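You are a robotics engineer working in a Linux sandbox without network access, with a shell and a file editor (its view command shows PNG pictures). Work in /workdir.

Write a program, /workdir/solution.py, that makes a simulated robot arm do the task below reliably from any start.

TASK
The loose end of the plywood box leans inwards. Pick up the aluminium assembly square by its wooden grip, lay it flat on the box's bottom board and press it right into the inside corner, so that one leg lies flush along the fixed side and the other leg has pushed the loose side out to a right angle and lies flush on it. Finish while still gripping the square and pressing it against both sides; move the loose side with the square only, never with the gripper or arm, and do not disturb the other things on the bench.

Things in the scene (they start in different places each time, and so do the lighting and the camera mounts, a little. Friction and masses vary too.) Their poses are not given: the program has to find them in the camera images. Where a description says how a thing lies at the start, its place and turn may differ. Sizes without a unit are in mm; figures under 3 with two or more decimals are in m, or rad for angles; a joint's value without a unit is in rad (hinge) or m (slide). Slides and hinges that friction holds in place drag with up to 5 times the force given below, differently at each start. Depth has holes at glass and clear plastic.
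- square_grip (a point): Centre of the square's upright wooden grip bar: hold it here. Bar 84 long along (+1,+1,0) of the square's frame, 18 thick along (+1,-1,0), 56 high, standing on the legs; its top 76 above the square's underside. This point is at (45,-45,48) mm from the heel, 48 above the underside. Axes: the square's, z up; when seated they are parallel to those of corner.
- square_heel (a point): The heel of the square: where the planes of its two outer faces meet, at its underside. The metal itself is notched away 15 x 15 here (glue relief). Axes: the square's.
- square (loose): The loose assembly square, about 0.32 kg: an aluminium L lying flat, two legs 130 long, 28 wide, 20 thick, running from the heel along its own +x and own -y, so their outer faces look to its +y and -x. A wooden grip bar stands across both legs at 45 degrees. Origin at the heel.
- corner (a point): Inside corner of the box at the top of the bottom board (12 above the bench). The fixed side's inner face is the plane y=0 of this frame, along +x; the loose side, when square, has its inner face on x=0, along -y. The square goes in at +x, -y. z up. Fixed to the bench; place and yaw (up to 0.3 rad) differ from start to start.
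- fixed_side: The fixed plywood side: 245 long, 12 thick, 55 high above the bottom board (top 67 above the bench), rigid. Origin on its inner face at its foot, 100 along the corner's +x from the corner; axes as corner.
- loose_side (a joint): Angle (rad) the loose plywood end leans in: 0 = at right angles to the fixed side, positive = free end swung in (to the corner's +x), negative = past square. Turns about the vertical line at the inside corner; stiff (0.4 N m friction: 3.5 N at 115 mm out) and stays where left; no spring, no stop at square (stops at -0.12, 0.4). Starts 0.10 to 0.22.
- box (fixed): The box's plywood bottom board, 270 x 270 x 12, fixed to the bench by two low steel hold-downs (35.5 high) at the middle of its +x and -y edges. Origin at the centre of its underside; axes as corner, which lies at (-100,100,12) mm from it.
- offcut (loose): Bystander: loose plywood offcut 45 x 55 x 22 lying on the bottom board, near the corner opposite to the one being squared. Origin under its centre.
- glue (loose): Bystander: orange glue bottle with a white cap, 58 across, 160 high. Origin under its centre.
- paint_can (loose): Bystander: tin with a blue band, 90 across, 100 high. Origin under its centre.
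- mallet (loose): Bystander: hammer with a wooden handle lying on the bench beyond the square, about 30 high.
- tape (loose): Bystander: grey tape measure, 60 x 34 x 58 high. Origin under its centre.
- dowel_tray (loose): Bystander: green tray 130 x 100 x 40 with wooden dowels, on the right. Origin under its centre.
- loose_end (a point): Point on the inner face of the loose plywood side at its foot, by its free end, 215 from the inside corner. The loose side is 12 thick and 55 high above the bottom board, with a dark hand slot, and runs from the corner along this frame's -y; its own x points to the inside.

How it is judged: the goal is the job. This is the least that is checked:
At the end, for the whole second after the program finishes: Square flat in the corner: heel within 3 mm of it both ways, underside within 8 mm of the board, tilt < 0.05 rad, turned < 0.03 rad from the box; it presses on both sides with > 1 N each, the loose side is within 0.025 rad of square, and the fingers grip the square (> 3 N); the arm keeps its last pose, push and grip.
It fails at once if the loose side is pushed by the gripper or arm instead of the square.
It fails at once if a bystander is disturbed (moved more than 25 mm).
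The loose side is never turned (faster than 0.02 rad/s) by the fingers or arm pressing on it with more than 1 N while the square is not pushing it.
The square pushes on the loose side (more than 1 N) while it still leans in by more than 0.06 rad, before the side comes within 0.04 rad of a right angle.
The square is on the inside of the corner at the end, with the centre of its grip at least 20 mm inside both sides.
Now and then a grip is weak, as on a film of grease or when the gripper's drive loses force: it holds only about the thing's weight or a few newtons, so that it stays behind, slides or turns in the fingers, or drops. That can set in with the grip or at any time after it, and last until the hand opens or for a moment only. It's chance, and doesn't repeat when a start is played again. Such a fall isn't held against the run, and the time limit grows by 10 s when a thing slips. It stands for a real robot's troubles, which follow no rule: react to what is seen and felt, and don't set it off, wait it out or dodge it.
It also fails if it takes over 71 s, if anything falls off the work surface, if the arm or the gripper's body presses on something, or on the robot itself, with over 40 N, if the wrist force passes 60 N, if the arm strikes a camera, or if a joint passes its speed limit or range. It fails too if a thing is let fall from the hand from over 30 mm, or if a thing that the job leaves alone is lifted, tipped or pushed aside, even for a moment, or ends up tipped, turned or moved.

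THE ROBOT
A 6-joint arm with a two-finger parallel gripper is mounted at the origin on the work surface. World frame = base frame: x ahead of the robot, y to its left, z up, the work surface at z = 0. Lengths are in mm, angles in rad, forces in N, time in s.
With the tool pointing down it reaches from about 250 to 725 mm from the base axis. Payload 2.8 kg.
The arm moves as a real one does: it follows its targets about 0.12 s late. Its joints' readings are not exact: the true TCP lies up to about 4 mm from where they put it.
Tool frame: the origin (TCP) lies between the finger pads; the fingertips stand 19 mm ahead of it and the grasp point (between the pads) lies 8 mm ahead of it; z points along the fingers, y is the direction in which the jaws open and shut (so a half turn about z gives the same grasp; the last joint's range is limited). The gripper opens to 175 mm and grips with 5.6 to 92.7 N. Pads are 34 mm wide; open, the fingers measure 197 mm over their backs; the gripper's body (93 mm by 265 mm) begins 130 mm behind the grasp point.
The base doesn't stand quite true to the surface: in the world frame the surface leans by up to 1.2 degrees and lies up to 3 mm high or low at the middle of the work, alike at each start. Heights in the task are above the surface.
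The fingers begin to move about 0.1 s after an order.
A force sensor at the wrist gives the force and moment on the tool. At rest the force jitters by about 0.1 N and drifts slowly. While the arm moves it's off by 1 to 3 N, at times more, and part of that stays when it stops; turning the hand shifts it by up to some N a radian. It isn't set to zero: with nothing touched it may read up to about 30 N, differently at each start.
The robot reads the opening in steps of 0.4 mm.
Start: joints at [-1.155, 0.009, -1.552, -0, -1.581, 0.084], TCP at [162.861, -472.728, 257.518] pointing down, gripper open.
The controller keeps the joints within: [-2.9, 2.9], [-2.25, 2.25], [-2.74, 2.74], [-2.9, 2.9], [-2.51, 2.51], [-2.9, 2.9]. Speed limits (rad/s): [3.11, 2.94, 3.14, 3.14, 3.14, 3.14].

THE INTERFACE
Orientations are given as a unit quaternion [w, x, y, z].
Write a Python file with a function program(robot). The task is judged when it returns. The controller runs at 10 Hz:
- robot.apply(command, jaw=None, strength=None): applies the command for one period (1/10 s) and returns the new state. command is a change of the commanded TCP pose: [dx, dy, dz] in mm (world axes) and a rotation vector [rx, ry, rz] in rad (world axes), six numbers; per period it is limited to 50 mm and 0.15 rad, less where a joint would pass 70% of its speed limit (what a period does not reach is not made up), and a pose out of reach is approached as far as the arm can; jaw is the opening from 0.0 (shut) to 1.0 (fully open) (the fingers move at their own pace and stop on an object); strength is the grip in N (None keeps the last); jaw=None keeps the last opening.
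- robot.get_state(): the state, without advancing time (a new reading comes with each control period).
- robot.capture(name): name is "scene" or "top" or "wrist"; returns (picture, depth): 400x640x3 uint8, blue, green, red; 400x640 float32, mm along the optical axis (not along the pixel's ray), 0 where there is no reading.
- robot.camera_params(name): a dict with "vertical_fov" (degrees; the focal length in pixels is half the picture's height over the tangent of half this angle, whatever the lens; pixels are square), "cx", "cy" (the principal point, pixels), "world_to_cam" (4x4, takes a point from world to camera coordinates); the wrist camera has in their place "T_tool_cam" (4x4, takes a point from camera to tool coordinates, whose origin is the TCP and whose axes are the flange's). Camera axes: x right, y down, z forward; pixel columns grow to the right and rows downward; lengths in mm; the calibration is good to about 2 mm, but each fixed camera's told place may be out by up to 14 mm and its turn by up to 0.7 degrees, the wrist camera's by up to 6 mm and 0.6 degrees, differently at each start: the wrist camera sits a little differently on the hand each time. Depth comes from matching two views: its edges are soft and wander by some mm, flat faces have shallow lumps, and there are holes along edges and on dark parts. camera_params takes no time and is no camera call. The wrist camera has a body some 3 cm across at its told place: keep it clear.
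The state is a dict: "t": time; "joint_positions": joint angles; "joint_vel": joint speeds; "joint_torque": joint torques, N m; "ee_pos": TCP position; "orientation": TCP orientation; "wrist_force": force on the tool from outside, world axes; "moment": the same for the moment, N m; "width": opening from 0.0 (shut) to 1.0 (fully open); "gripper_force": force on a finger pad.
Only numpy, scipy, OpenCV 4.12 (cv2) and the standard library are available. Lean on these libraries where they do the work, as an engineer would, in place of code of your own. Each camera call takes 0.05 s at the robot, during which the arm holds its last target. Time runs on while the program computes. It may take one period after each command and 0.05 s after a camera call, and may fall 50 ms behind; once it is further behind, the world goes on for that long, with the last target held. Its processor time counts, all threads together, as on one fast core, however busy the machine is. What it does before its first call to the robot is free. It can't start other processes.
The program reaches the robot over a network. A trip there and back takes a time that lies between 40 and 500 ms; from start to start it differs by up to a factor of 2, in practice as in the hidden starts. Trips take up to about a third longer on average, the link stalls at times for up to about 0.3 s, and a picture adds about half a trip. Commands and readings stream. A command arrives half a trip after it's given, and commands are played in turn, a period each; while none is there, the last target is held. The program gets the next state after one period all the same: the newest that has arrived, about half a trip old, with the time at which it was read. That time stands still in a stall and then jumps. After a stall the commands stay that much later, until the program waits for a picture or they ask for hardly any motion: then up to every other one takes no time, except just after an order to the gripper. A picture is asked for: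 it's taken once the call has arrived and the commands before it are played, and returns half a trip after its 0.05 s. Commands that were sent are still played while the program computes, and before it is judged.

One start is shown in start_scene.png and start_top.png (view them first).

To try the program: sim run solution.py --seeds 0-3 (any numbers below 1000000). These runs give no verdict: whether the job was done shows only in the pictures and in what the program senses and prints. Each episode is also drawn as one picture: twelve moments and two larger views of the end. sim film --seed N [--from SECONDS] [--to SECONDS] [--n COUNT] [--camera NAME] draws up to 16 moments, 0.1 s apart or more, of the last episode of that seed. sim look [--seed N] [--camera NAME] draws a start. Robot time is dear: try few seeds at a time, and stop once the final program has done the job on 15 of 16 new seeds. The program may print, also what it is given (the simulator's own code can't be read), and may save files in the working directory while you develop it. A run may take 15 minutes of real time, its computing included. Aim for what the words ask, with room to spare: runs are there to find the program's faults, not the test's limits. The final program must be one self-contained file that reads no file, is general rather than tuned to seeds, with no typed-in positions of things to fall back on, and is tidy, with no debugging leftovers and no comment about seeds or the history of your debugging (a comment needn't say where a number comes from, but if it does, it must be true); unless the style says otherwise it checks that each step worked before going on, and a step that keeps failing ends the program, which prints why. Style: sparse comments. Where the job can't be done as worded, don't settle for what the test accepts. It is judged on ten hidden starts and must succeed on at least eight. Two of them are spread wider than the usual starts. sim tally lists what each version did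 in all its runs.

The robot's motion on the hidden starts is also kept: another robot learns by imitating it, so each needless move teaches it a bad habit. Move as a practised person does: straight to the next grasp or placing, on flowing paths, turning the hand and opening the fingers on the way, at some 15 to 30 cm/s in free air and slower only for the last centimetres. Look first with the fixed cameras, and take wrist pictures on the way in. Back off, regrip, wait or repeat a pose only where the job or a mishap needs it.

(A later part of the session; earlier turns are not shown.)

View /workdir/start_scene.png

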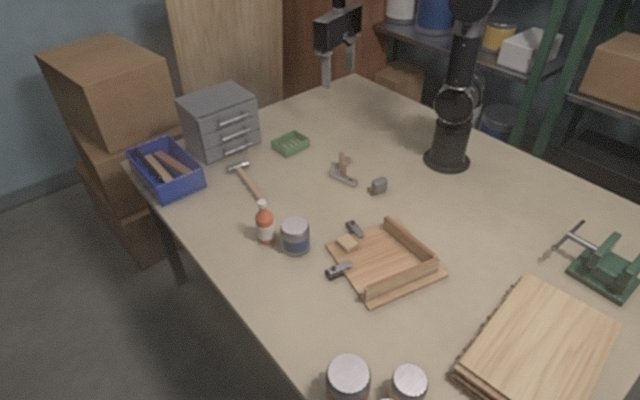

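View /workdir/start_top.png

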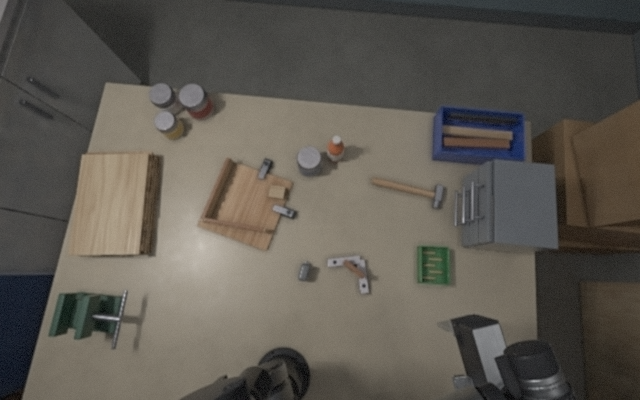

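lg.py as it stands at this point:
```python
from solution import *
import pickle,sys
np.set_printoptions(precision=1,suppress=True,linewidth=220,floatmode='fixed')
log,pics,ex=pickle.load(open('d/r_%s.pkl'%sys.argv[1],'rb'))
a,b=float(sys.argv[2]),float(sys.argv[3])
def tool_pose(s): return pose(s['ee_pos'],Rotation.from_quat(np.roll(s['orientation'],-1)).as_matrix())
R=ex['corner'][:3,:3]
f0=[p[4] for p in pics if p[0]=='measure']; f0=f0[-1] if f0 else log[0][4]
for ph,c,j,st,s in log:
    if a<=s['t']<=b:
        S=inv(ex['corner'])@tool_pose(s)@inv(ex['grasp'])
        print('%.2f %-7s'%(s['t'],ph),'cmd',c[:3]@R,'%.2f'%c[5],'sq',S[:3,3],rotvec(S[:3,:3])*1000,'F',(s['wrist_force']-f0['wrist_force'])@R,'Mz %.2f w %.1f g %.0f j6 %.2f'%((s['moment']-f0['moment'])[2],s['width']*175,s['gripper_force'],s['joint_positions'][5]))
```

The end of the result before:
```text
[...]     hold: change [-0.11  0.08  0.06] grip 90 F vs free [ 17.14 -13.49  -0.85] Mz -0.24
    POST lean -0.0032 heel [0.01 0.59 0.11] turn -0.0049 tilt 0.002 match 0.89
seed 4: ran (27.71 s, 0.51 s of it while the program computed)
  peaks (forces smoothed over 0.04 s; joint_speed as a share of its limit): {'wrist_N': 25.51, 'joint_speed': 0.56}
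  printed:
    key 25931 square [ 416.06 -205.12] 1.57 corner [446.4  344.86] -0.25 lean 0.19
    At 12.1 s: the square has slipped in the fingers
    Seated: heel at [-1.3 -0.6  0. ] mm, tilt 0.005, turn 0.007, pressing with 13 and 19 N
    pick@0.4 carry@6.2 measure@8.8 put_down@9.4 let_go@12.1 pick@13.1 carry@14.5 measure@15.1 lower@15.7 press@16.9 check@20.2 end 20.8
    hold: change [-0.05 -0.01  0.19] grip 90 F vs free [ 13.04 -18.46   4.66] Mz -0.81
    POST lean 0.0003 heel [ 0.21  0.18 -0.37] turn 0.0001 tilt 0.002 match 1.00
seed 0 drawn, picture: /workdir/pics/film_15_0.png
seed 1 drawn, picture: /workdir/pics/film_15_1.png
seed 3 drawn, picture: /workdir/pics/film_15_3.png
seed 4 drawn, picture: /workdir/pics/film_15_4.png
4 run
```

```bash
cd /workdir; python3 lg.py 83061 11 12.3 | cut -c1-170; python3 lg.py 83061 18.2 22.6| cut -c1-170; python3 lg.py 25931 9.3 20.9| cut -c1-170
python3 - <<'E'
import pickle,cv2,numpy as np
ims=[]
for k in (83061,54512):
    log,pics,ex=pickle.load(open('d/r_%d.pkl'%k,'rb'))
    p=[x for x in pics if x[0]=='pick'][1:]
    ims+=[x[2][0][:300] for x in p]
ims.append(ims[0]*0)
cv2.imwrite('a.png',np.vstack([np.hstack(ims[:2]),np.hstack(ims[2:4])]))
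E
```

View /workdir/a.png

```text
11.07 pick    cmd [0.0 0.0 0.0] 0.00 sq [  42.6 -198.4    4.6] [ 108.3 -183.6 -342.3] F [-3.0  5.5  4.2] Mz 0.34 w 18.6 g 1 j6 -0.01
11.18 pick    cmd [0.0 0.0 0.0] 0.00 sq [  42.6 -198.4    4.5] [ 108.2 -183.5 -342.6] F [-0.7  0.8  5.5] Mz 0.14 w 17.9 g 35 j6 -0.01
11.28 carry   cmd [-0.0  0.0  1.7] 0.00 sq [  42.6 -198.4    4.4] [ 108.2 -183.4 -342.5] F [-1.0  2.6  4.1] Mz 0.22 w 17.9 g 35 j6 -0.01
11.38 carry   cmd [-0.0  0.1  6.7] 0.00 sq [  42.6 -198.4    4.3] [ 108.1 -183.3 -342.5] F [-0.6  0.4  4.8] Mz 0.10 w 17.9 g 26 j6 -0.01
11.48 carry   cmd [-0.0  0.2 13.3] 0.00 sq [  42.6 -198.4    4.3] [ 108.0 -183.2 -342.6] F [-0.4  0.6  4.8] Mz 0.11 w 17.9 g 25 j6 -0.01
11.58 carry   cmd [-0.1  0.2 18.3] 0.00 sq [  42.5 -198.5    4.3] [ 108.0 -183.1 -342.6] F [0.9 1.2 4.4] Mz 0.13 w 17.9 g 25 j6 -0.01
11.68 carry   cmd [ 0.2  1.6 18.9] 0.00 sq [  39.6 -199.7    6.4] [ 103.9 -177.0 -342.7] F [-0.6  1.8 -0.6] Mz 0.32 w 17.9 g 25 j6 -0.01
11.78 carry   cmd [ 1.0  6.6 15.1] 0.01 sq [  39.9 -199.5   18.4] [ 103.9 -177.2 -342.9] F [ 0.5  1.0 -0.5] Mz 0.25 w 17.9 g 25 j6 -0.01
11.88 carry   cmd [ 2.3 14.5  9.0] 0.02 sq [  41.4 -198.5   36.6] [ 105.9 -180.2 -342.9] F [-0.0  0.2 -0.3] Mz 0.20 w 17.9 g 25 j6 -0.01
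11.98 carry   cmd [ 3.5 22.0  3.3] 0.04 sq [  42.6 -197.5   55.9] [ 106.5 -181.1 -342.5] F [ 0.4 -0.3  3.5] Mz 0.13 w 3.7 g 0 j6 -0.01
12.08 pick    cmd [ 0.3 -2.2 -0.4] -0.00 sq [  43.3 -192.5   73.3] [ 105.4 -178.2 -335.3] F [0.0 0.0 3.7] Mz 0.12 w 0.4 g 0 j6 -0.01
12.18 pick    cmd [ 0.9 -7.7 -1.5] -0.02 sq [  44.4 -181.2   86.4] [  98.9 -171.0 -315.3] F [ 0.0 -0.7  4.9] Mz 0.09 w 0.4 g 0 j6 -0.01
12.28 pick    cmd [  1.4 -12.0  -2.4] -0.02 sq [  45.0 -164.3   91.7] [  87.0 -155.0 -285.3] F [0.9 4.2 4.3] Mz 0.16 w 0.4 g 0 j6 -0.01
18.25 lower   cmd [-0.8  1.3 -2.6] 0.00 sq [33.0 -8.6 21.4] [-2.3  1.0 -1.7] F [-0.8 -0.8 -1.7] Mz -0.01 w 17.9 g 35 j6 -0.08
18.35 lower   cmd [-0.7  1.1 -1.6] 0.00 sq [31.7 -6.0 13.0] [-0.8  0.5 -0.4] F [ 0.1  0.2 -0.4] Mz -0.01 w 17.9 g 35 j6 -0.08
18.45 lower   cmd [-0.5  0.8 -0.8] 0.00 sq [31.0 -4.1  7.9] [ 0.1 -0.2  0.1] F [-0.4  0.1 -0.3] Mz -0.00 w 17.9 g 35 j6 -0.07
18.55 lower   cmd [-0.3  0.4 -0.3] 0.00 sq [30.4 -2.5  5.0] [ 0.7 -0.8  0.0] F [-0.4  0.2  0.1] Mz 0.00 w 17.9 g 35 j6 -0.07
18.65 press   cmd [-2.2  0.3 -0.1] 0.00 sq [29.6 -1.8  3.2] [ 0.2 -0.3 -0.9] F [-0.7 -3.2  1.0] Mz -0.32 w 17.9 g 35 j6 -0.07
18.75 press   cmd [-2.2  0.2 -0.0] 0.00 sq [29.3 -1.5  2.8] [-0.5 -0.3 -1.9] F [ 0.3 -9.7  9.3] Mz -0.54 w 17.9 g 35 j6 -0.07
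18.85 press   cmd [-2.2 -0.2  0.2] 0.00 sq [29.4 -1.5  2.7] [-0.9 -0.8 -2.6] F [ -0.1 -11.4  15.6] Mz -0.52 w 17.9 g 90 j6 -0.07
18.95 press   cmd [-2.2 -0.2  0.3] 0.00 sq [29.5 -1.6  2.6] [-2.1 -2.8 -2.6] F [  4.3 -13.8  25.9] Mz -0.54 w 17.9 g 90 j6 -0.06
19.05 press   cmd [-2.2 -0.4  0.6] 0.00 sq [29.3 -1.5  2.4] [-2.1 -5.9 -2.7] F [  9.7 -14.1  24.2] Mz -0.55 w 17.9 g 90 j6 -0.06
19.15 press   cmd [-2.2 -0.4  0.5] 0.00 sq [27.3 -1.5  2.5] [-1.7 -6.1 -2.6] F [  7.7 -11.5  22.5] Mz -0.54 w 17.9 g 90 j6 -0.06
19.25 press   cmd [-2.2 -0.2  0.5] 0.00 sq [24.9 -1.4  2.5] [-1.6 -6.0 -2.3] F [ 5.8 -8.2 19.5] Mz -0.57 w 17.9 g 90 j6 -0.06
19.35 press   cmd [-2.2 -0.0  0.4] 0.00 sq [22.3 -1.5  2.5] [-1.4 -5.5 -1.8] F [ 7.1 -7.5 13.4] Mz -0.55 w 17.9 g 90 j6 -0.06
19.45 press   cmd [-2.2  0.0  0.3] 0.00 sq [21.2 -1.5  2.6] [-0.0 -7.0 -1.3] F [11.2 -4.3  8.8] Mz -0.34 w 17.9 g 90 j6 -0.06
19.55 press   cmd [-2.2  0.2  0.1] 0.00 sq [18.8 -1.7  2.6] [-0.0 -5.9 -0.2] F [10.6 -4.0  6.2] Mz -0.04 w 17.9 g 90 j6 -0.05
19.65 press   cmd [-2.2  0.2  0.1] 0.00 sq [16.1 -1.9  2.6] [-0.2 -4.4  0.9] F [ 9.7 -4.1  5.0] Mz 0.23 w 17.9 g 90 j6 -0.05
19.75 press   cmd [-2.2  0.3  0.1] 0.00 sq [13.6 -2.0  2.7] [-0.3 -3.1  1.3] F [ 9.0 -4.7  3.2] Mz 0.34 w 17.9 g 90 j6 -0.05
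19.85 press   cmd [-2.2  0.2  0.0] 0.00 sq [11.2 -2.0  2.7] [-0.6 -1.9  1.4] F [ 9.1 -5.2  2.0] Mz 0.33 w 17.9 g 90 j6 -0.05
19.95 press   cmd [-1.5  0.2 -0.0] 0.00 sq [ 8.9 -1.9  2.8] [-0.9 -0.9  1.3] F [ 9.4 -5.6  2.6] Mz 0.30 w 17.9 g 90 j6 -0.05
20.05 press   cmd [-0.6  0.2 -0.0] 0.00 sq [ 6.7 -1.9  2.9] [-1.2 -0.0  1.1] F [ 9.5 -5.4  2.2] Mz 0.27 w 17.9 g 90 j6 -0.05
20.15 press   cmd [-0.5  0.2 -0.0] -0.00 sq [ 4.5 -1.8  3.0] [-1.5  0.5  1.2] F [ 9.8 -6.1  2.7] Mz 0.24 w 17.9 g 90 j6 -0.04
20.25 press   cmd [-0.5  0.1 -0.0] -0.00 sq [ 2.8 -1.7  3.0] [-1.7  0.8  1.2] F [ 9.5 -6.3  2.2] Mz 0.21 w 17.9 g 90 j6 -0.04
20.35 press   cmd [-0.5  0.1 -0.0] -0.00 sq [ 1.9 -1.7  3.0] [-1.9  0.9  1.2] F [ 9.7 -6.9  2.7] Mz 0.19 w 17.9 g 90 j6 -0.04
20.45 press   cmd [-0.5  0.1 -0.0] -0.00 sq [ 1.4 -1.6  3.0] [-1.9  0.9  1.0] F [10.2 -7.1  3.1] Mz 0.15 w 17.9 g 90 j6 -0.04
20.55 press   cmd [-0.4  0.5  0.0] -0.00 sq [ 1.0 -1.6  3.0] [-1.8  0.9  0.9] F [10.6 -7.5  3.3] Mz 0.14 w 17.9 g 90 j6 -0.04
20.65 press   cmd [-0.4  0.4  0.0] -0.00 sq [ 0.8 -1.5  2.9] [-1.5  0.4  0.5] F [12.7 -8.0  2.6] Mz 0.03 w 17.9 g 90 j6 -0.04
20.75 press   cmd [-0.3  0.4 -0.0] -0.00 sq [ 0.8 -1.4  2.9] [-1.0 -0.3  0.0] F [14.6 -8.7  1.7] Mz -0.05 w 17.9 g 90 j6 -0.04
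20.85 press   cmd [-0.1  0.4 -0.0] 0.00 sq [ 0.7 -1.2  2.9] [-0.6 -0.8 -0.9] F [ 16.8 -10.5   1.5] Mz -0.20 w 17.9 g 90 j6 -0.04
20.95 press   cmd [ 0.0  0.3 -0.0] 0.00 sq [ 0.6 -1.0  2.9] [-0.4 -1.1 -1.7] F [ 18.6 -12.4   1.2] Mz -0.34 w 17.9 g 90 j6 -0.04
21.05 press   cmd [ 0.1  0.2 -0.0] 0.00 sq [ 0.6 -0.8  2.9] [-0.4 -1.4 -2.3] F [ 19.6 -13.6   1.2] Mz -0.42 w 17.9 g 90 j6 -0.03
21.15 press   cmd [ 0.2  0.1 -0.0] 0.00 sq [ 0.7 -0.8  2.9] [-0.7 -1.5 -2.6] F [ 20.3 -14.2   0.7] Mz -0.45 w 17.9 g 90 j6 -0.03
21.24 press   cmd [ 0.3  0.1 -0.1] 0.00 sq [ 0.6 -0.8  2.9] [-0.8 -1.5 -2.8] F [ 20.4 -14.9   0.7] Mz -0.46 w 17.9 g 90 j6 -0.03
21.35 press   cmd [ 0.3  0.1 -0.1] 0.00 sq [ 0.7 -0.8  2.9] [-0.7 -1.7 -2.7] F [ 20.4 -15.0   0.7] Mz -0.46 w 17.9 g 90 j6 -0.03
21.45 press   cmd [ 0.3  0.1 -0.1] 0.00 sq [ 0.6 -0.8  2.9] [-0.8 -1.6 -2.8] F [ 20.5 -14.9   0.8] Mz -0.46 w 17.9 g 90 j6 -0.03
21.55 press   cmd [ 0.3  0.1 -0.1] 0.00 sq [ 0.6 -0.8  2.9] [-0.8 -1.6 -2.8] F [ 20.2 -14.8   0.7] Mz -0.46 w 17.9 g 90 j6 -0.03
21.65 press   cmd [ 0.3  0.1 -0.1] 0.00 sq [ 0.6 -0.8  2.9] [-0.8 -1.6 -2.8] F [ 18.8 -15.4  -1.4] Mz -0.49 w 17.9 g 90 j6 -0.03
21.75 press   cmd [ 0.2  0.1 -0.1] 0.00 sq [ 0.6 -0.8  2.9] [-1.0 -1.3 -2.8] F [ 15.1 -18.3   2.7] Mz -0.47 w 17.9 g 90 j6 -0.03
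21.85 press   cmd [-0.1 -0.1 -0.0] 0.00 sq [ 0.6 -0.8  2.9] [-1.4 -0.9 -2.7] F [ 14.5 -19.1   3.9] Mz -0.47 w 17.9 g 90 j6 -0.03
22.38 check   cmd [0.0 0.0 0.0] 0.00 sq [ 0.5 -0.9  2.8] [-2.3  0.1 -2.0] F [ 12.7 -20.4   6.0] Mz -0.63 w 17.9 g 90 j6 -0.03
22.48 post    cmd [0.0 0.0 0.0] 0.00 sq [ 0.5 -0.9  2.9] [-2.4  0.2 -2.0] F [ 12.7 -20.4   6.0] Mz -0.63 w 17.9 g 90 j6 -0.03
22.57 post    cmd [0.0 0.0 0.0] 0.00 sq [ 0.5 -0.8  2.9] [-2.3  0.1 -2.0] F [ 12.6 -20.2   6.0] Mz -0.63 w 17.9 g 90 j6 -0.03
9.55 put_down cmd [-0.0  0.0 -0.8] 0.00 sq [ 47.3 -20.8  96.1] [-14.7   0.8 -21.4] F [ 0.0 -0.1  0.3] Mz -0.00 w 17.9 g 6 j6 -0.00
9.65 put_down cmd [-0.0  0.2 -3.3] 0.00 sq [ 47.2 -20.7  96.0] [-14.9   0.8 -21.0] F [ 0.1 -0.3  0.2] Mz -0.00 w 17.9 g 6 j6 -0.00
9.75 put_down cmd [-0.1  0.3 -6.7] 0.00 sq [ 47.2 -20.7  96.0] [-14.9   0.7 -21.0] F [ 0.1 -0.2  0.2] Mz 0.01 w 17.9 g 6 j6 -0.00
9.85 put_down cmd [-0.1  0.4 -9.2] 0.00 sq [ 47.1 -20.7  95.9] [-15.1   0.9 -20.9] F [ 0.2 -0.5  0.1] Mz 0.00 w 17.9 g 6 j6 -0.00
9.95 put_down cmd [ -0.1   0.5 -10.0] 0.00 sq [ 47.4 -20.4  94.7] [-14.5   0.3 -20.8] F [-0.1 -0.7  1.3] Mz -0.01 w 17.9 g 6 j6 -0.00
10.05 put_down cmd [ -0.1   0.5 -10.0] 0.00 sq [ 47.8 -20.1  89.1] [-12.9  -1.3 -18.2] F [-1.4 -0.3  0.2] Mz -0.02 w 17.9 g 6 j6 -0.01
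10.15 put_down cmd [ -0.1   0.5 -10.0] 0.00 sq [ 47.6 -20.4  80.2] [-12.4  -1.8 -14.8] F [-0.4 -0.7  0.4] Mz 0.00 w 17.9 g 6 j6 -0.01
10.25 put_down cmd [-0.1  0.4 -9.6] 0.00 sq [ 46.6 -19.7  70.1] [ -9.5  -0.6 -11.4] F [ 0.0  0.9 -0.3] Mz 0.00 w 17.9 g 6 j6 -0.01
10.35 put_down cmd [-0.1  0.3 -8.4] 0.00 sq [ 45.8 -18.8  60.2] [-6.3 -0.0 -7.9] F [-0.3  0.3 -1.4] Mz -0.00 w 17.9 g 6 j6 -0.02
10.45 put_down cmd [-0.0  0.2 -6.5] 0.00 sq [ 45.4 -17.8  51.0] [-2.9 -0.1 -4.5] F [-0.2  0.5 -0.3] Mz 0.00 w 17.9 g 6 j6 -0.02
10.55 put_down cmd [-0.0  0.1 -4.9] 0.00 sq [ 45.2 -17.2  41.5] [ 0.3 -0.2 -1.7] F [-0.5 -0.0 -0.3] Mz 0.01 w 17.9 g 6 j6 -0.03
10.65 put_down cmd [-0.0  0.0 -4.1] 0.00 sq [ 45.2 -17.2  32.7] [ 2.4 -0.1  0.0] F [-0.3 -0.7 -0.7] Mz -0.00 w 17.9 g 6 j6 -0.03
10.75 put_down cmd [-0.0 -0.0 -3.9] 0.00 sq [ 45.2 -17.2  25.3] [ 4.0 -0.0  1.1] F [ 0.0 -1.0 -1.3] Mz 0.01 w 17.9 g 6 j6 -0.03
10.85 put_down cmd [-0.0 -0.0 -3.4] 0.00 sq [ 45.4 -17.1  19.8] [ 5.1 -0.3  1.5] F [-0.2  0.2 -0.5] Mz 0.01 w 17.9 g 6 j6 -0.03
10.95 put_down cmd [-0.0 -0.0 -2.4] 0.00 sq [ 45.6 -17.0  15.4] [ 5.7 -0.6  1.6] F [ 0.5  0.3 -0.0] Mz -0.00 w 17.9 g 6 j6 -0.03
11.05 put_down cmd [-0.0 -0.0 -1.1] 0.00 sq [ 45.6 -16.9  11.4] [ 6.0 -0.7  1.7] F [-0.4  0.6  0.3] Mz 0.01 w 17.9 g 6 j6 -0.03
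11.15 put_down cmd [-0.0 -0.0 -0.3] 0.00 sq [ 45.6 -17.0   7.8] [ 6.0 -0.6  1.6] F [ 0.2 -0.1 -0.0] Mz -0.00 w 17.9 g 6 j6 -0.03
11.25 put_down cmd [-0.0 -0.0 -0.5] 0.00 sq [ 45.5 -17.1   4.8] [ 5.8 -0.3  1.5] F [-0.4  0.1 -0.6] Mz -0.01 w 17.9 g 6 j6 -0.03
11.35 put_down cmd [-0.0 -0.0 -0.5] 0.00 sq [ 45.5 -17.1   3.1] [ 5.7 -0.2  1.5] F [-0.4 -0.2 -0.5] Mz 0.00 w 17.9 g 6 j6 -0.03
11.45 put_down cmd [-0.0 -0.0 -0.5] 0.00 sq [ 45.6 -17.1   2.5] [ 5.9 -0.5  1.5] F [-0.2  0.4 -0.1] Mz -0.01 w 17.9 g 6 j6 -0.03
11.55 put_down cmd [-0.0 -0.0 -0.5] 0.00 sq [ 45.7 -17.0   2.2] [ 6.1 -0.7  1.6] F [-0.2  0.2 -0.1] Mz -0.01 w 17.9 g 6 j6 -0.03
11.65 put_down cmd [-0.0 -0.0 -0.5] 0.00 sq [ 45.7 -17.0   1.7] [ 6.1 -0.8  1.6] F [ 0.1  0.2 -0.3] Mz 0.01 w 17.9 g 6 j6 -0.03
11.75 put_down cmd [-0.0 -0.0 -0.5] 0.00 sq [ 45.6 -17.0   1.1] [ 6.0 -0.6  1.5] F [ 0.2  0.2 -0.2] Mz 0.00 w 17.9 g 6 j6 -0.03
11.85 put_down cmd [-0.0 -0.0 -0.5] 0.00 sq [ 45.6 -17.1   0.5] [ 5.8 -0.5  1.7] F [0.1 0.1 1.1] Mz 0.01 w 17.9 g 6 j6 -0.03
11.95 put_down cmd [-0.0 -0.0 -0.5] 0.00 sq [ 45.7 -17.0   0.2] [ 6.1 -0.7  1.5] F [0.1 0.3 1.6] Mz 0.01 w 17.9 g 6 j6 -0.03
12.05 put_down cmd [-0.0 -0.0 -0.5] 0.00 sq [ 45.8 -17.0  -0.2] [ 6.2 -0.9  1.5] F [-0.6  0.6  4.2] Mz -0.01 w 17.9 g 6 j6 -0.03
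12.15 let_go  cmd [ 0.0 -0.0  0.2] -0.00 sq [ 45.8 -16.9  -0.5] [ 6.3 -1.0  1.5] F [-0.8  0.6  4.9] Mz -0.01 w 18.2 g 6 j6 -0.03
12.25 let_go  cmd [ 0.1 -0.0  0.7] -0.00 sq [ 45.8 -16.8  -0.6] [ 6.4 -1.0  1.6] F [-2.0  0.3 10.8] Mz 0.01 w 18.2 g 6 j6 -0.03
12.35 let_go  cmd [ 0.1 -0.1  0.9] -0.00 sq [ 46.0 -16.8  -0.6] [ 6.5 -1.3  1.6] F [-2.0 -1.3 15.1] Mz 0.00 w 17.9 g 90 j6 -0.03
12.45 let_go  cmd [ 0.1 -0.0  0.7] -0.00 sq [ 45.9 -16.8  -0.6] [ 6.5 -1.3  1.7] F [-2.1 -1.4 14.9] Mz -0.01 w 17.9 g 90 j6 -0.03
12.55 let_go  cmd [ 0.0 -0.0  0.2] -0.00 sq [ 46.0 -16.8  -0.6] [ 6.5 -1.3  1.7] F [-1.9 -1.3 14.9] Mz -0.01 w 17.9 g 90 j6 -0.03
12.65 let_go  cmd [0.0 0.0 0.0] 0.00 sq [ 45.9 -16.8  -0.6] [ 6.5 -1.3  1.8] F [-2.0 -1.2 15.0] Mz -0.05 w 17.9 g 90 j6 -0.03
12.75 let_go  cmd [0.0 0.0 0.0] 0.00 sq [ 46.0 -16.8  -0.6] [ 6.6 -1.3  1.7] F [-2.8  0.0 15.7] Mz -0.02 w 17.9 g 90 j6 -0.03
12.85 let_go  cmd [0.0 0.0 0.0] 0.00 sq [ 46.0 -16.9  -0.6] [ 6.5 -1.3  1.8] F [-3.0  0.2 15.8] Mz -0.03 w 17.9 g 90 j6 -0.03
12.95 let_go  cmd [0.0 0.0 0.0] 0.00 sq [ 45.8 -17.0  -0.8] [ 6.4 -1.1  1.9] F [0.2 0.1 4.7] Mz 0.00 w 24.6 g 0 j6 -0.03
13.05 let_go  cmd [0.0 0.0 0.0] 0.00 sq [ 45.8 -17.4  -1.0] [ 6.0 -0.7  1.6] F [-0.3  0.0  3.8] Mz 0.00 w 31.3 g 0 j6 -0.03
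13.56 pick    cmd [0.1 0.1 0.0] 0.00 sq [ 46.2 -17.0   0.2] [ 7.5 -2.2  1.5] F [-0.1  0.1  3.1] Mz 0.00 w 32.0 g 0 j6 -0.03
13.66 pick    cmd [0.3 0.4 0.0] 0.00 sq [ 46.2 -17.0   0.2] [ 7.5 -2.3  1.6] F [-0.2  0.1  3.4] Mz 0.01 w 32.0 g 0 j6 -0.03
13.76 pick    cmd [0.5 0.5 0.0] 0.00 sq [ 46.2 -17.0   0.3] [ 7.5 -2.3  1.6] F [-0.1  0.2  3.2] Mz -0.00 w 32.0 g 0 j6 -0.03
13.86 pick    cmd [0.3 0.4 0.0] 0.00 sq [ 46.2 -16.9   0.3] [ 7.6 -2.3  1.6] F [0.3 0.3 3.1] Mz 0.01 w 32.0 g 0 j6 -0.03
13.96 pick    cmd [0.1 0.1 0.0] 0.00 sq [ 45.8 -17.7   0.6] [ 5.4 -0.6  1.0] F [-0.8 -0.1  3.1] Mz -0.01 w 32.0 g 0 j6 -0.03
14.06 pick    cmd [0.0 0.0 0.0] 0.00 sq [ 47.3 -18.0   1.0] [ 0.0 -2.3  2.3] F [0.0 0.1 3.6] Mz 0.00 w 32.0 g 0 j6 -0.03
14.16 pick    cmd [0.0 0.0 0.0] 0.00 sq [ 47.6 -17.6   0.4] [-5.7 -2.4  5.5] F [0.2 0.4 3.1] Mz -0.01 w 32.0 g 0 j6 -0.03
14.26 pick    cmd [0.0 0.0 0.0] 0.00 sq [ 47.2 -17.4  -0.3] [-9.4 -1.9  7.9] F [-0.0  0.4  2.8] Mz -0.00 w 32.0 g 0 j6 -0.03
14.36 pick    cmd [0.0 0.0 0.0] 0.00 sq [ 47.0 -17.3  -0.5] [-10.6  -1.9   8.9] F [-0.2  0.1  3.1] Mz -0.01 w 23.4 g 0 j6 -0.03
14.46 pick    cmd [0.0 0.0 0.0] 0.00 sq [ 47.0 -17.3  -0.5] [-10.9  -2.1   9.0] F [ 0.1 -0.2  1.5] Mz -0.02 w 17.9 g 35 j6 -0.03
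14.56 carry   cmd [ 0.2 -0.3  0.3] -0.00 sq [ 46.9 -17.2  -0.5] [-11.0  -2.2   9.2] F [0.2 0.0 1.5] Mz -0.01 w 17.9 g 35 j6 -0.03
14.66 carry   cmd [ 0.9 -1.1  1.2] -0.00 sq [ 46.9 -17.2  -0.5] [-11.0  -2.2   9.3] F [-0.1  0.3  1.3] Mz -0.01 w 17.9 g 35 j6 -0.03
14.76 carry   cmd [ 1.5 -1.7  2.0] -0.00 sq [ 46.9 -17.2  -0.5] [-11.2  -2.1   9.5] F [0.1 0.2 1.1] Mz -0.02 w 17.9 g 35 j6 -0.03
14.86 carry   cmd [ 1.4 -1.7  1.9] -0.00 sq [ 46.8 -17.3  -0.4] [-11.5  -1.8   9.4] F [-0.1  0.2 -0.4] Mz -0.01 w 17.9 g 35 j6 -0.03
14.96 carry   cmd [ 0.8 -0.9  1.0] -0.00 sq [ 46.6 -17.5   0.0] [-12.1  -1.2  10.1] F [-0.4  0.2 -0.5] Mz -0.01 w 17.9 g 35 j6 -0.03
15.06 carry   cmd [ 0.2 -0.2  0.2] -0.00 sq [ 47.4 -18.8   0.9] [-12.8  -0.3  10.0] F [-0.4 -0.1 -0.4] Mz -0.02 w 17.9 g 35 j6 -0.03
15.16 measure cmd [0.0 0.0 0.0] 0.00 sq [ 49.5 -21.3   2.2] [-13.6   0.4   7.3] F [ 0.1 -0.2 -1.3] Mz -0.01 w 17.9 g 35 j6 -0.03
15.26 measure cmd [0.0 0.0 0.0] 0.00 sq [ 51.3 -22.6   4.2] [-11.7   0.7   4.0] F [ 0.6 -0.4  0.0] Mz 0.00 w 17.9 g 35 j6 -0.04
15.84 lower   cmd [-0.2  0.3 -0.0] -0.00 sq [ 52.1 -22.4   6.6] [-8.1  0.5  1.8] F [-0.5 -0.1  0.2] Mz -0.01 w 17.9 g 35 j6 -0.04
15.94 lower   cmd [-1.0  1.1 -0.2] -0.00 sq [ 52.1 -22.4   6.6] [-8.0  0.5  1.9] F [-0.2 -0.2  0.3] Mz -0.00 w 17.9 g 35 j6 -0.04
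16.04 lower   cmd [-1.9  2.3 -0.4] -0.00 sq [ 52.1 -22.4   6.6] [-8.0  0.5  1.8] F [-0.3 -0.1  0.1] Mz -0.00 w 17.9 g 35 j6 -0.04
16.14 lower   cmd [-2.6  3.1 -0.5] -0.00 sq [ 52.1 -22.3   6.7] [-7.8  0.5  1.7] F [-0.4 -0.2 -0.0] Mz -0.01 w 17.9 g 35 j6 -0.04
16.24 lower   cmd [-2.9  3.4 -0.6] -0.00 sq [ 52.1 -22.2   6.8] [-7.6  0.5  0.7] F [-0.7 -0.2 -0.0] Mz -0.01 w 17.9 g 35 j6 -0.04
16.34 lower   cmd [-2.8  3.3 -0.6] -0.00 sq [ 51.6 -21.2   7.0] [-7.1  0.4 -1.7] F [ 0.2 -0.8 -0.6] Mz 0.00 w 17.9 g 35 j6 -0.03
16.44 lower   cmd [-2.5  3.0 -0.7] -0.00 sq [ 49.1 -18.1   7.1] [-5.9  0.6 -1.7] F [ 0.1 -0.1  0.4] Mz 0.00 w 17.9 g 35 j6 -0.03
16.54 lower   cmd [-1.9  2.4 -0.8] -0.00 sq [ 45.8 -14.1   6.2] [-4.1  0.2 -0.7] F [ 0.3 -0.7 -0.1] Mz -0.00 w 17.9 g 35 j6 -0.02
16.64 lower   cmd [-1.3  1.7 -0.8] -0.00 sq [ 42.4 -10.4   5.2] [-2.7 -0.0  0.1] F [ 0.7 -0.9 -0.5] Mz 0.00 w 17.9 g 35 j6 -0.01
16.74 lower   cmd [-0.7  1.0 -0.7] -0.00 sq [39.4 -7.0  4.4] [-1.3 -0.2  0.4] F [-0.0 -0.1 -0.5] Mz 0.01 w 17.9 g 35 j6 -0.01
16.84 lower   cmd [-0.3  0.4 -0.3] 0.00 sq [37.3 -4.1  3.7] [-0.1 -0.7  0.5] F [-1.0  0.1 -0.1] Mz -0.00 w 17.9 g 35 j6 -0.00
16.94 lower   cmd [-0.1  0.1 -0.1] 0.00 sq [35.8 -1.9  3.2] [ 1.0 -1.2  0.5] F [-0.5  0.3  0.1] Mz 0.00 w 17.9 g 35 j6 0.00
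17.04 press   cmd [-2.2  0.3 -0.1] 0.00 sq [35.0 -0.7  2.9] [ 1.4 -1.7 -0.2] F [ 0.2 -2.2  0.5] Mz -0.26 w 17.9 g 35 j6 0.01
17.14 press   cmd [-2.2  0.2 -0.1] 0.00 sq [34.5 -0.5  2.7] [ 1.0 -1.3 -0.9] F [ 0.3 -3.9  0.4] Mz -0.32 w 17.9 g 35 j6 0.01
17.24 press   cmd [-2.2  0.1 -0.1] 0.00 sq [34.3 -0.5  2.6] [ 0.8 -1.1 -1.5] F [ 1.1 -6.0  1.2] Mz -0.40 w 17.9 g 90 j6 0.01
17.34 press   cmd [-2.2  0.0 -0.0] 0.00 sq [32.9 -0.4  1.5] [-0.1 -0.1 -1.7] F [ 1.1 -4.2  1.1] Mz -0.33 w 17.9 g 90 j6 0.01
17.44 press   cmd [-2.2  0.1 -0.0] 0.00 sq [30.7 -0.3  0.3] [-1.3  0.8 -1.3] F [ 2.8 -5.0  6.4] Mz -0.33 w 17.9 g 90 j6 0.01
17.54 press   cmd [-2.2  0.1  0.1] -0.00 sq [28.3 -0.2  0.3] [-1.8  1.5 -1.4] F [ 1.8 -5.4  4.7] Mz -0.40 w 17.9 g 90 j6 0.02
17.64 press   cmd [-2.2  0.1  0.0] -0.00 sq [27.1 -0.2  0.3] [-1.8 -0.3 -1.0] F [ 8.7 -8.0  1.9] Mz -0.36 w 17.9 g 90 j6 0.02
17.74 press   cmd [-2.2 -0.1 -0.0] 0.00 sq [26.2 -0.3  0.4] [-1.6 -2.5 -0.8] F [10.8 -8.7  2.6] Mz -0.19 w 17.9 g 90 j6 0.02
17.84 press   cmd [-2.2 -0.1 -0.0] 0.00 sq [24.3 -0.4  0.4] [-1.6 -2.9 -0.6] F [ 9.9 -9.4  2.8] Mz -0.04 w 17.9 g 90 j6 0.02
17.94 press   cmd [-2.2 -0.0 -0.0] 0.00 sq [22.1 -0.3  0.5] [-1.5 -2.9 -0.5] F [10.2 -8.8  2.0] Mz -0.05 w 17.9 g 90 j6 0.03
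18.04 press   cmd [-2.2  0.0 -0.0] 0.00 sq [19.9 -0.3  0.5] [-1.1 -3.1 -0.2] F [10.1 -9.1  3.0] Mz 0.01 w 17.9 g 90 j6 0.03
18.14 press   cmd [-2.2 -0.0  0.0] 0.00 sq [17.8 -0.3  0.5] [-0.9 -3.3  0.2] F [10.1 -8.2  2.6] Mz 0.07 w 17.9 g 90 j6 0.03
18.24 press   cmd [-2.2  0.0 -0.0] 0.00 sq [15.8 -0.4  0.6] [-0.7 -3.4  0.5] F [10.3 -8.1  1.9] Mz 0.12 w 17.9 g 90 j6 0.03
18.34 press   cmd [-2.2  0.0 -0.0] 0.00 sq [13.7 -0.4  0.6] [-0.6 -3.5  0.9] F [10.4 -7.8  1.7] Mz 0.19 w 17.9 g 90 j6 0.03
18.44 press   cmd [-2.2  0.1 -0.0] 0.00 sq [11.6 -0.4  0.6] [-0.6 -3.4  1.2] F [ 9.5 -7.1  2.5] Mz 0.22 w 17.9 g 90 j6 0.04
18.54 press   cmd [-2.2  0.1 -0.0] 0.00 sq [ 9.5 -0.4  0.7] [-0.6 -3.3  1.7] F [ 9.3 -6.7  2.0] Mz 0.25 w 17.9 g 90 j6 0.04
18.64 press   cmd [-1.1  0.1 -0.0] 0.00 sq [ 7.4 -0.5  0.7] [-0.7 -3.2  2.0] F [ 9.2 -6.5  1.8] Mz 0.28 w 17.9 g 90 j6 0.04
18.74 press   cmd [-0.5  0.1 -0.0] 0.00 sq [ 5.3 -0.5  0.7] [-0.8 -3.0  2.2] F [ 9.1 -6.2  1.8] Mz 0.32 w 17.9 g 90 j6 0.04
18.84 press   cmd [-0.5  0.1 -0.0] 0.00 sq [ 3.2 -0.4  0.7] [-0.9 -2.8  2.6] F [ 9.0 -6.2  1.4] Mz 0.31 w 17.9 g 90 j6 0.05
18.94 press   cmd [-0.5  0.1 -0.0] 0.00 sq [ 1.4 -0.5  0.7] [-1.1 -1.9  2.6] F [ 9.1 -7.2  1.9] Mz 0.28 w 17.9 g 90 j6 0.05
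19.04 press   cmd [-0.5  0.4 -0.0] 0.00 sq [ 0.6 -0.4  0.7] [-1.1 -1.7  2.5] F [ 9.7 -7.4  1.8] Mz 0.26 w 17.9 g 90 j6 0.05
19.14 press   cmd [-0.4  0.4 -0.0] 0.00 sq [ 0.5 -0.3  0.7] [-0.9 -1.9  2.2] F [12.2 -8.0  1.2] Mz 0.18 w 17.9 g 90 j6 0.05
19.24 press   cmd [-0.3  0.4 -0.0] 0.00 sq [ 0.5 -0.2  0.7] [-0.7 -2.2  1.7] F [13.8 -8.6  0.7] Mz 0.12 w 17.9 g 90 j6 0.05
19.34 press   cmd [-0.2  0.4 -0.1] 0.00 sq [ 0.5 -0.1  0.7] [-0.5 -2.5  1.1] F [ 15.9 -10.0   0.7] Mz -0.03 w 17.9 g 90 j6 0.05
19.44 press   cmd [-0.0  0.3 -0.1] 0.00 sq [0.4 0.2 0.7] [-0.5 -2.6  0.3] F [ 17.6 -11.8   0.4] Mz -0.19 w 17.9 g 90 j6 0.05
19.54 press   cmd [ 0.1  0.2 -0.1] 0.00 sq [0.3 0.2 0.6] [-0.6 -2.5 -0.3] F [ 19.6 -12.5   0.0] Mz -0.32 w 17.9 g 90 j6 0.05
19.64 press   cmd [ 0.2  0.2 -0.1] 0.00 sq [0.3 0.3 0.6] [-0.6 -2.6 -0.7] F [ 20.8 -13.2  -0.3] Mz -0.37 w 17.9 g 90 j6 0.05
19.74 press   cmd [ 0.3  0.1 -0.1] 0.00 sq [0.3 0.4 0.7] [-0.6 -2.6 -1.0] F [ 21.1 -13.5  -0.3] Mz -0.40 w 17.9 g 90 j6 0.05
19.84 press   cmd [ 0.4  0.1 -0.1] 0.00 sq [0.3 0.4 0.7] [-0.6 -2.7 -0.9] F [ 21.1 -13.5  -0.3] Mz -0.41 w 17.9 g 90 j6 0.05
19.94 press   cmd [ 0.4  0.1 -0.1] 0.00 sq [0.3 0.3 0.7] [-0.6 -2.6 -1.0] F [ 21.1 -13.5  -0.2] Mz -0.40 w 17.9 g 90 j6 0.05
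20.04 press   cmd [ 0.4  0.1 -0.1] 0.00 sq [0.3 0.4 0.7] [-0.6 -2.5 -0.9] F [ 18.1 -15.8   0.8] Mz -0.42 w 17.9 g 90 j6 0.05
20.14 press   cmd [ 0.1  0.0 -0.1] 0.00 sq [0.3 0.4 0.6] [-1.2 -2.0 -1.0] F [ 14.9 -17.8   3.6] Mz -0.47 w 17.9 g 90 j6 0.05
20.24 press   cmd [-0.1 -0.1  0.0] 0.00 sq [0.3 0.4 0.6] [-1.8 -1.5 -0.8] F [ 13.7 -18.5   4.6] Mz -0.57 w 17.9 g 90 j6 0.05
20.82 check   cmd [0.0 0.0 0.0] 0.00 sq [0.3 0.4 0.4] [-3.0 -0.3  0.3] F [ 13.4 -19.2   5.1] Mz -0.82 w 17.9 g 90 j6 0.05
```

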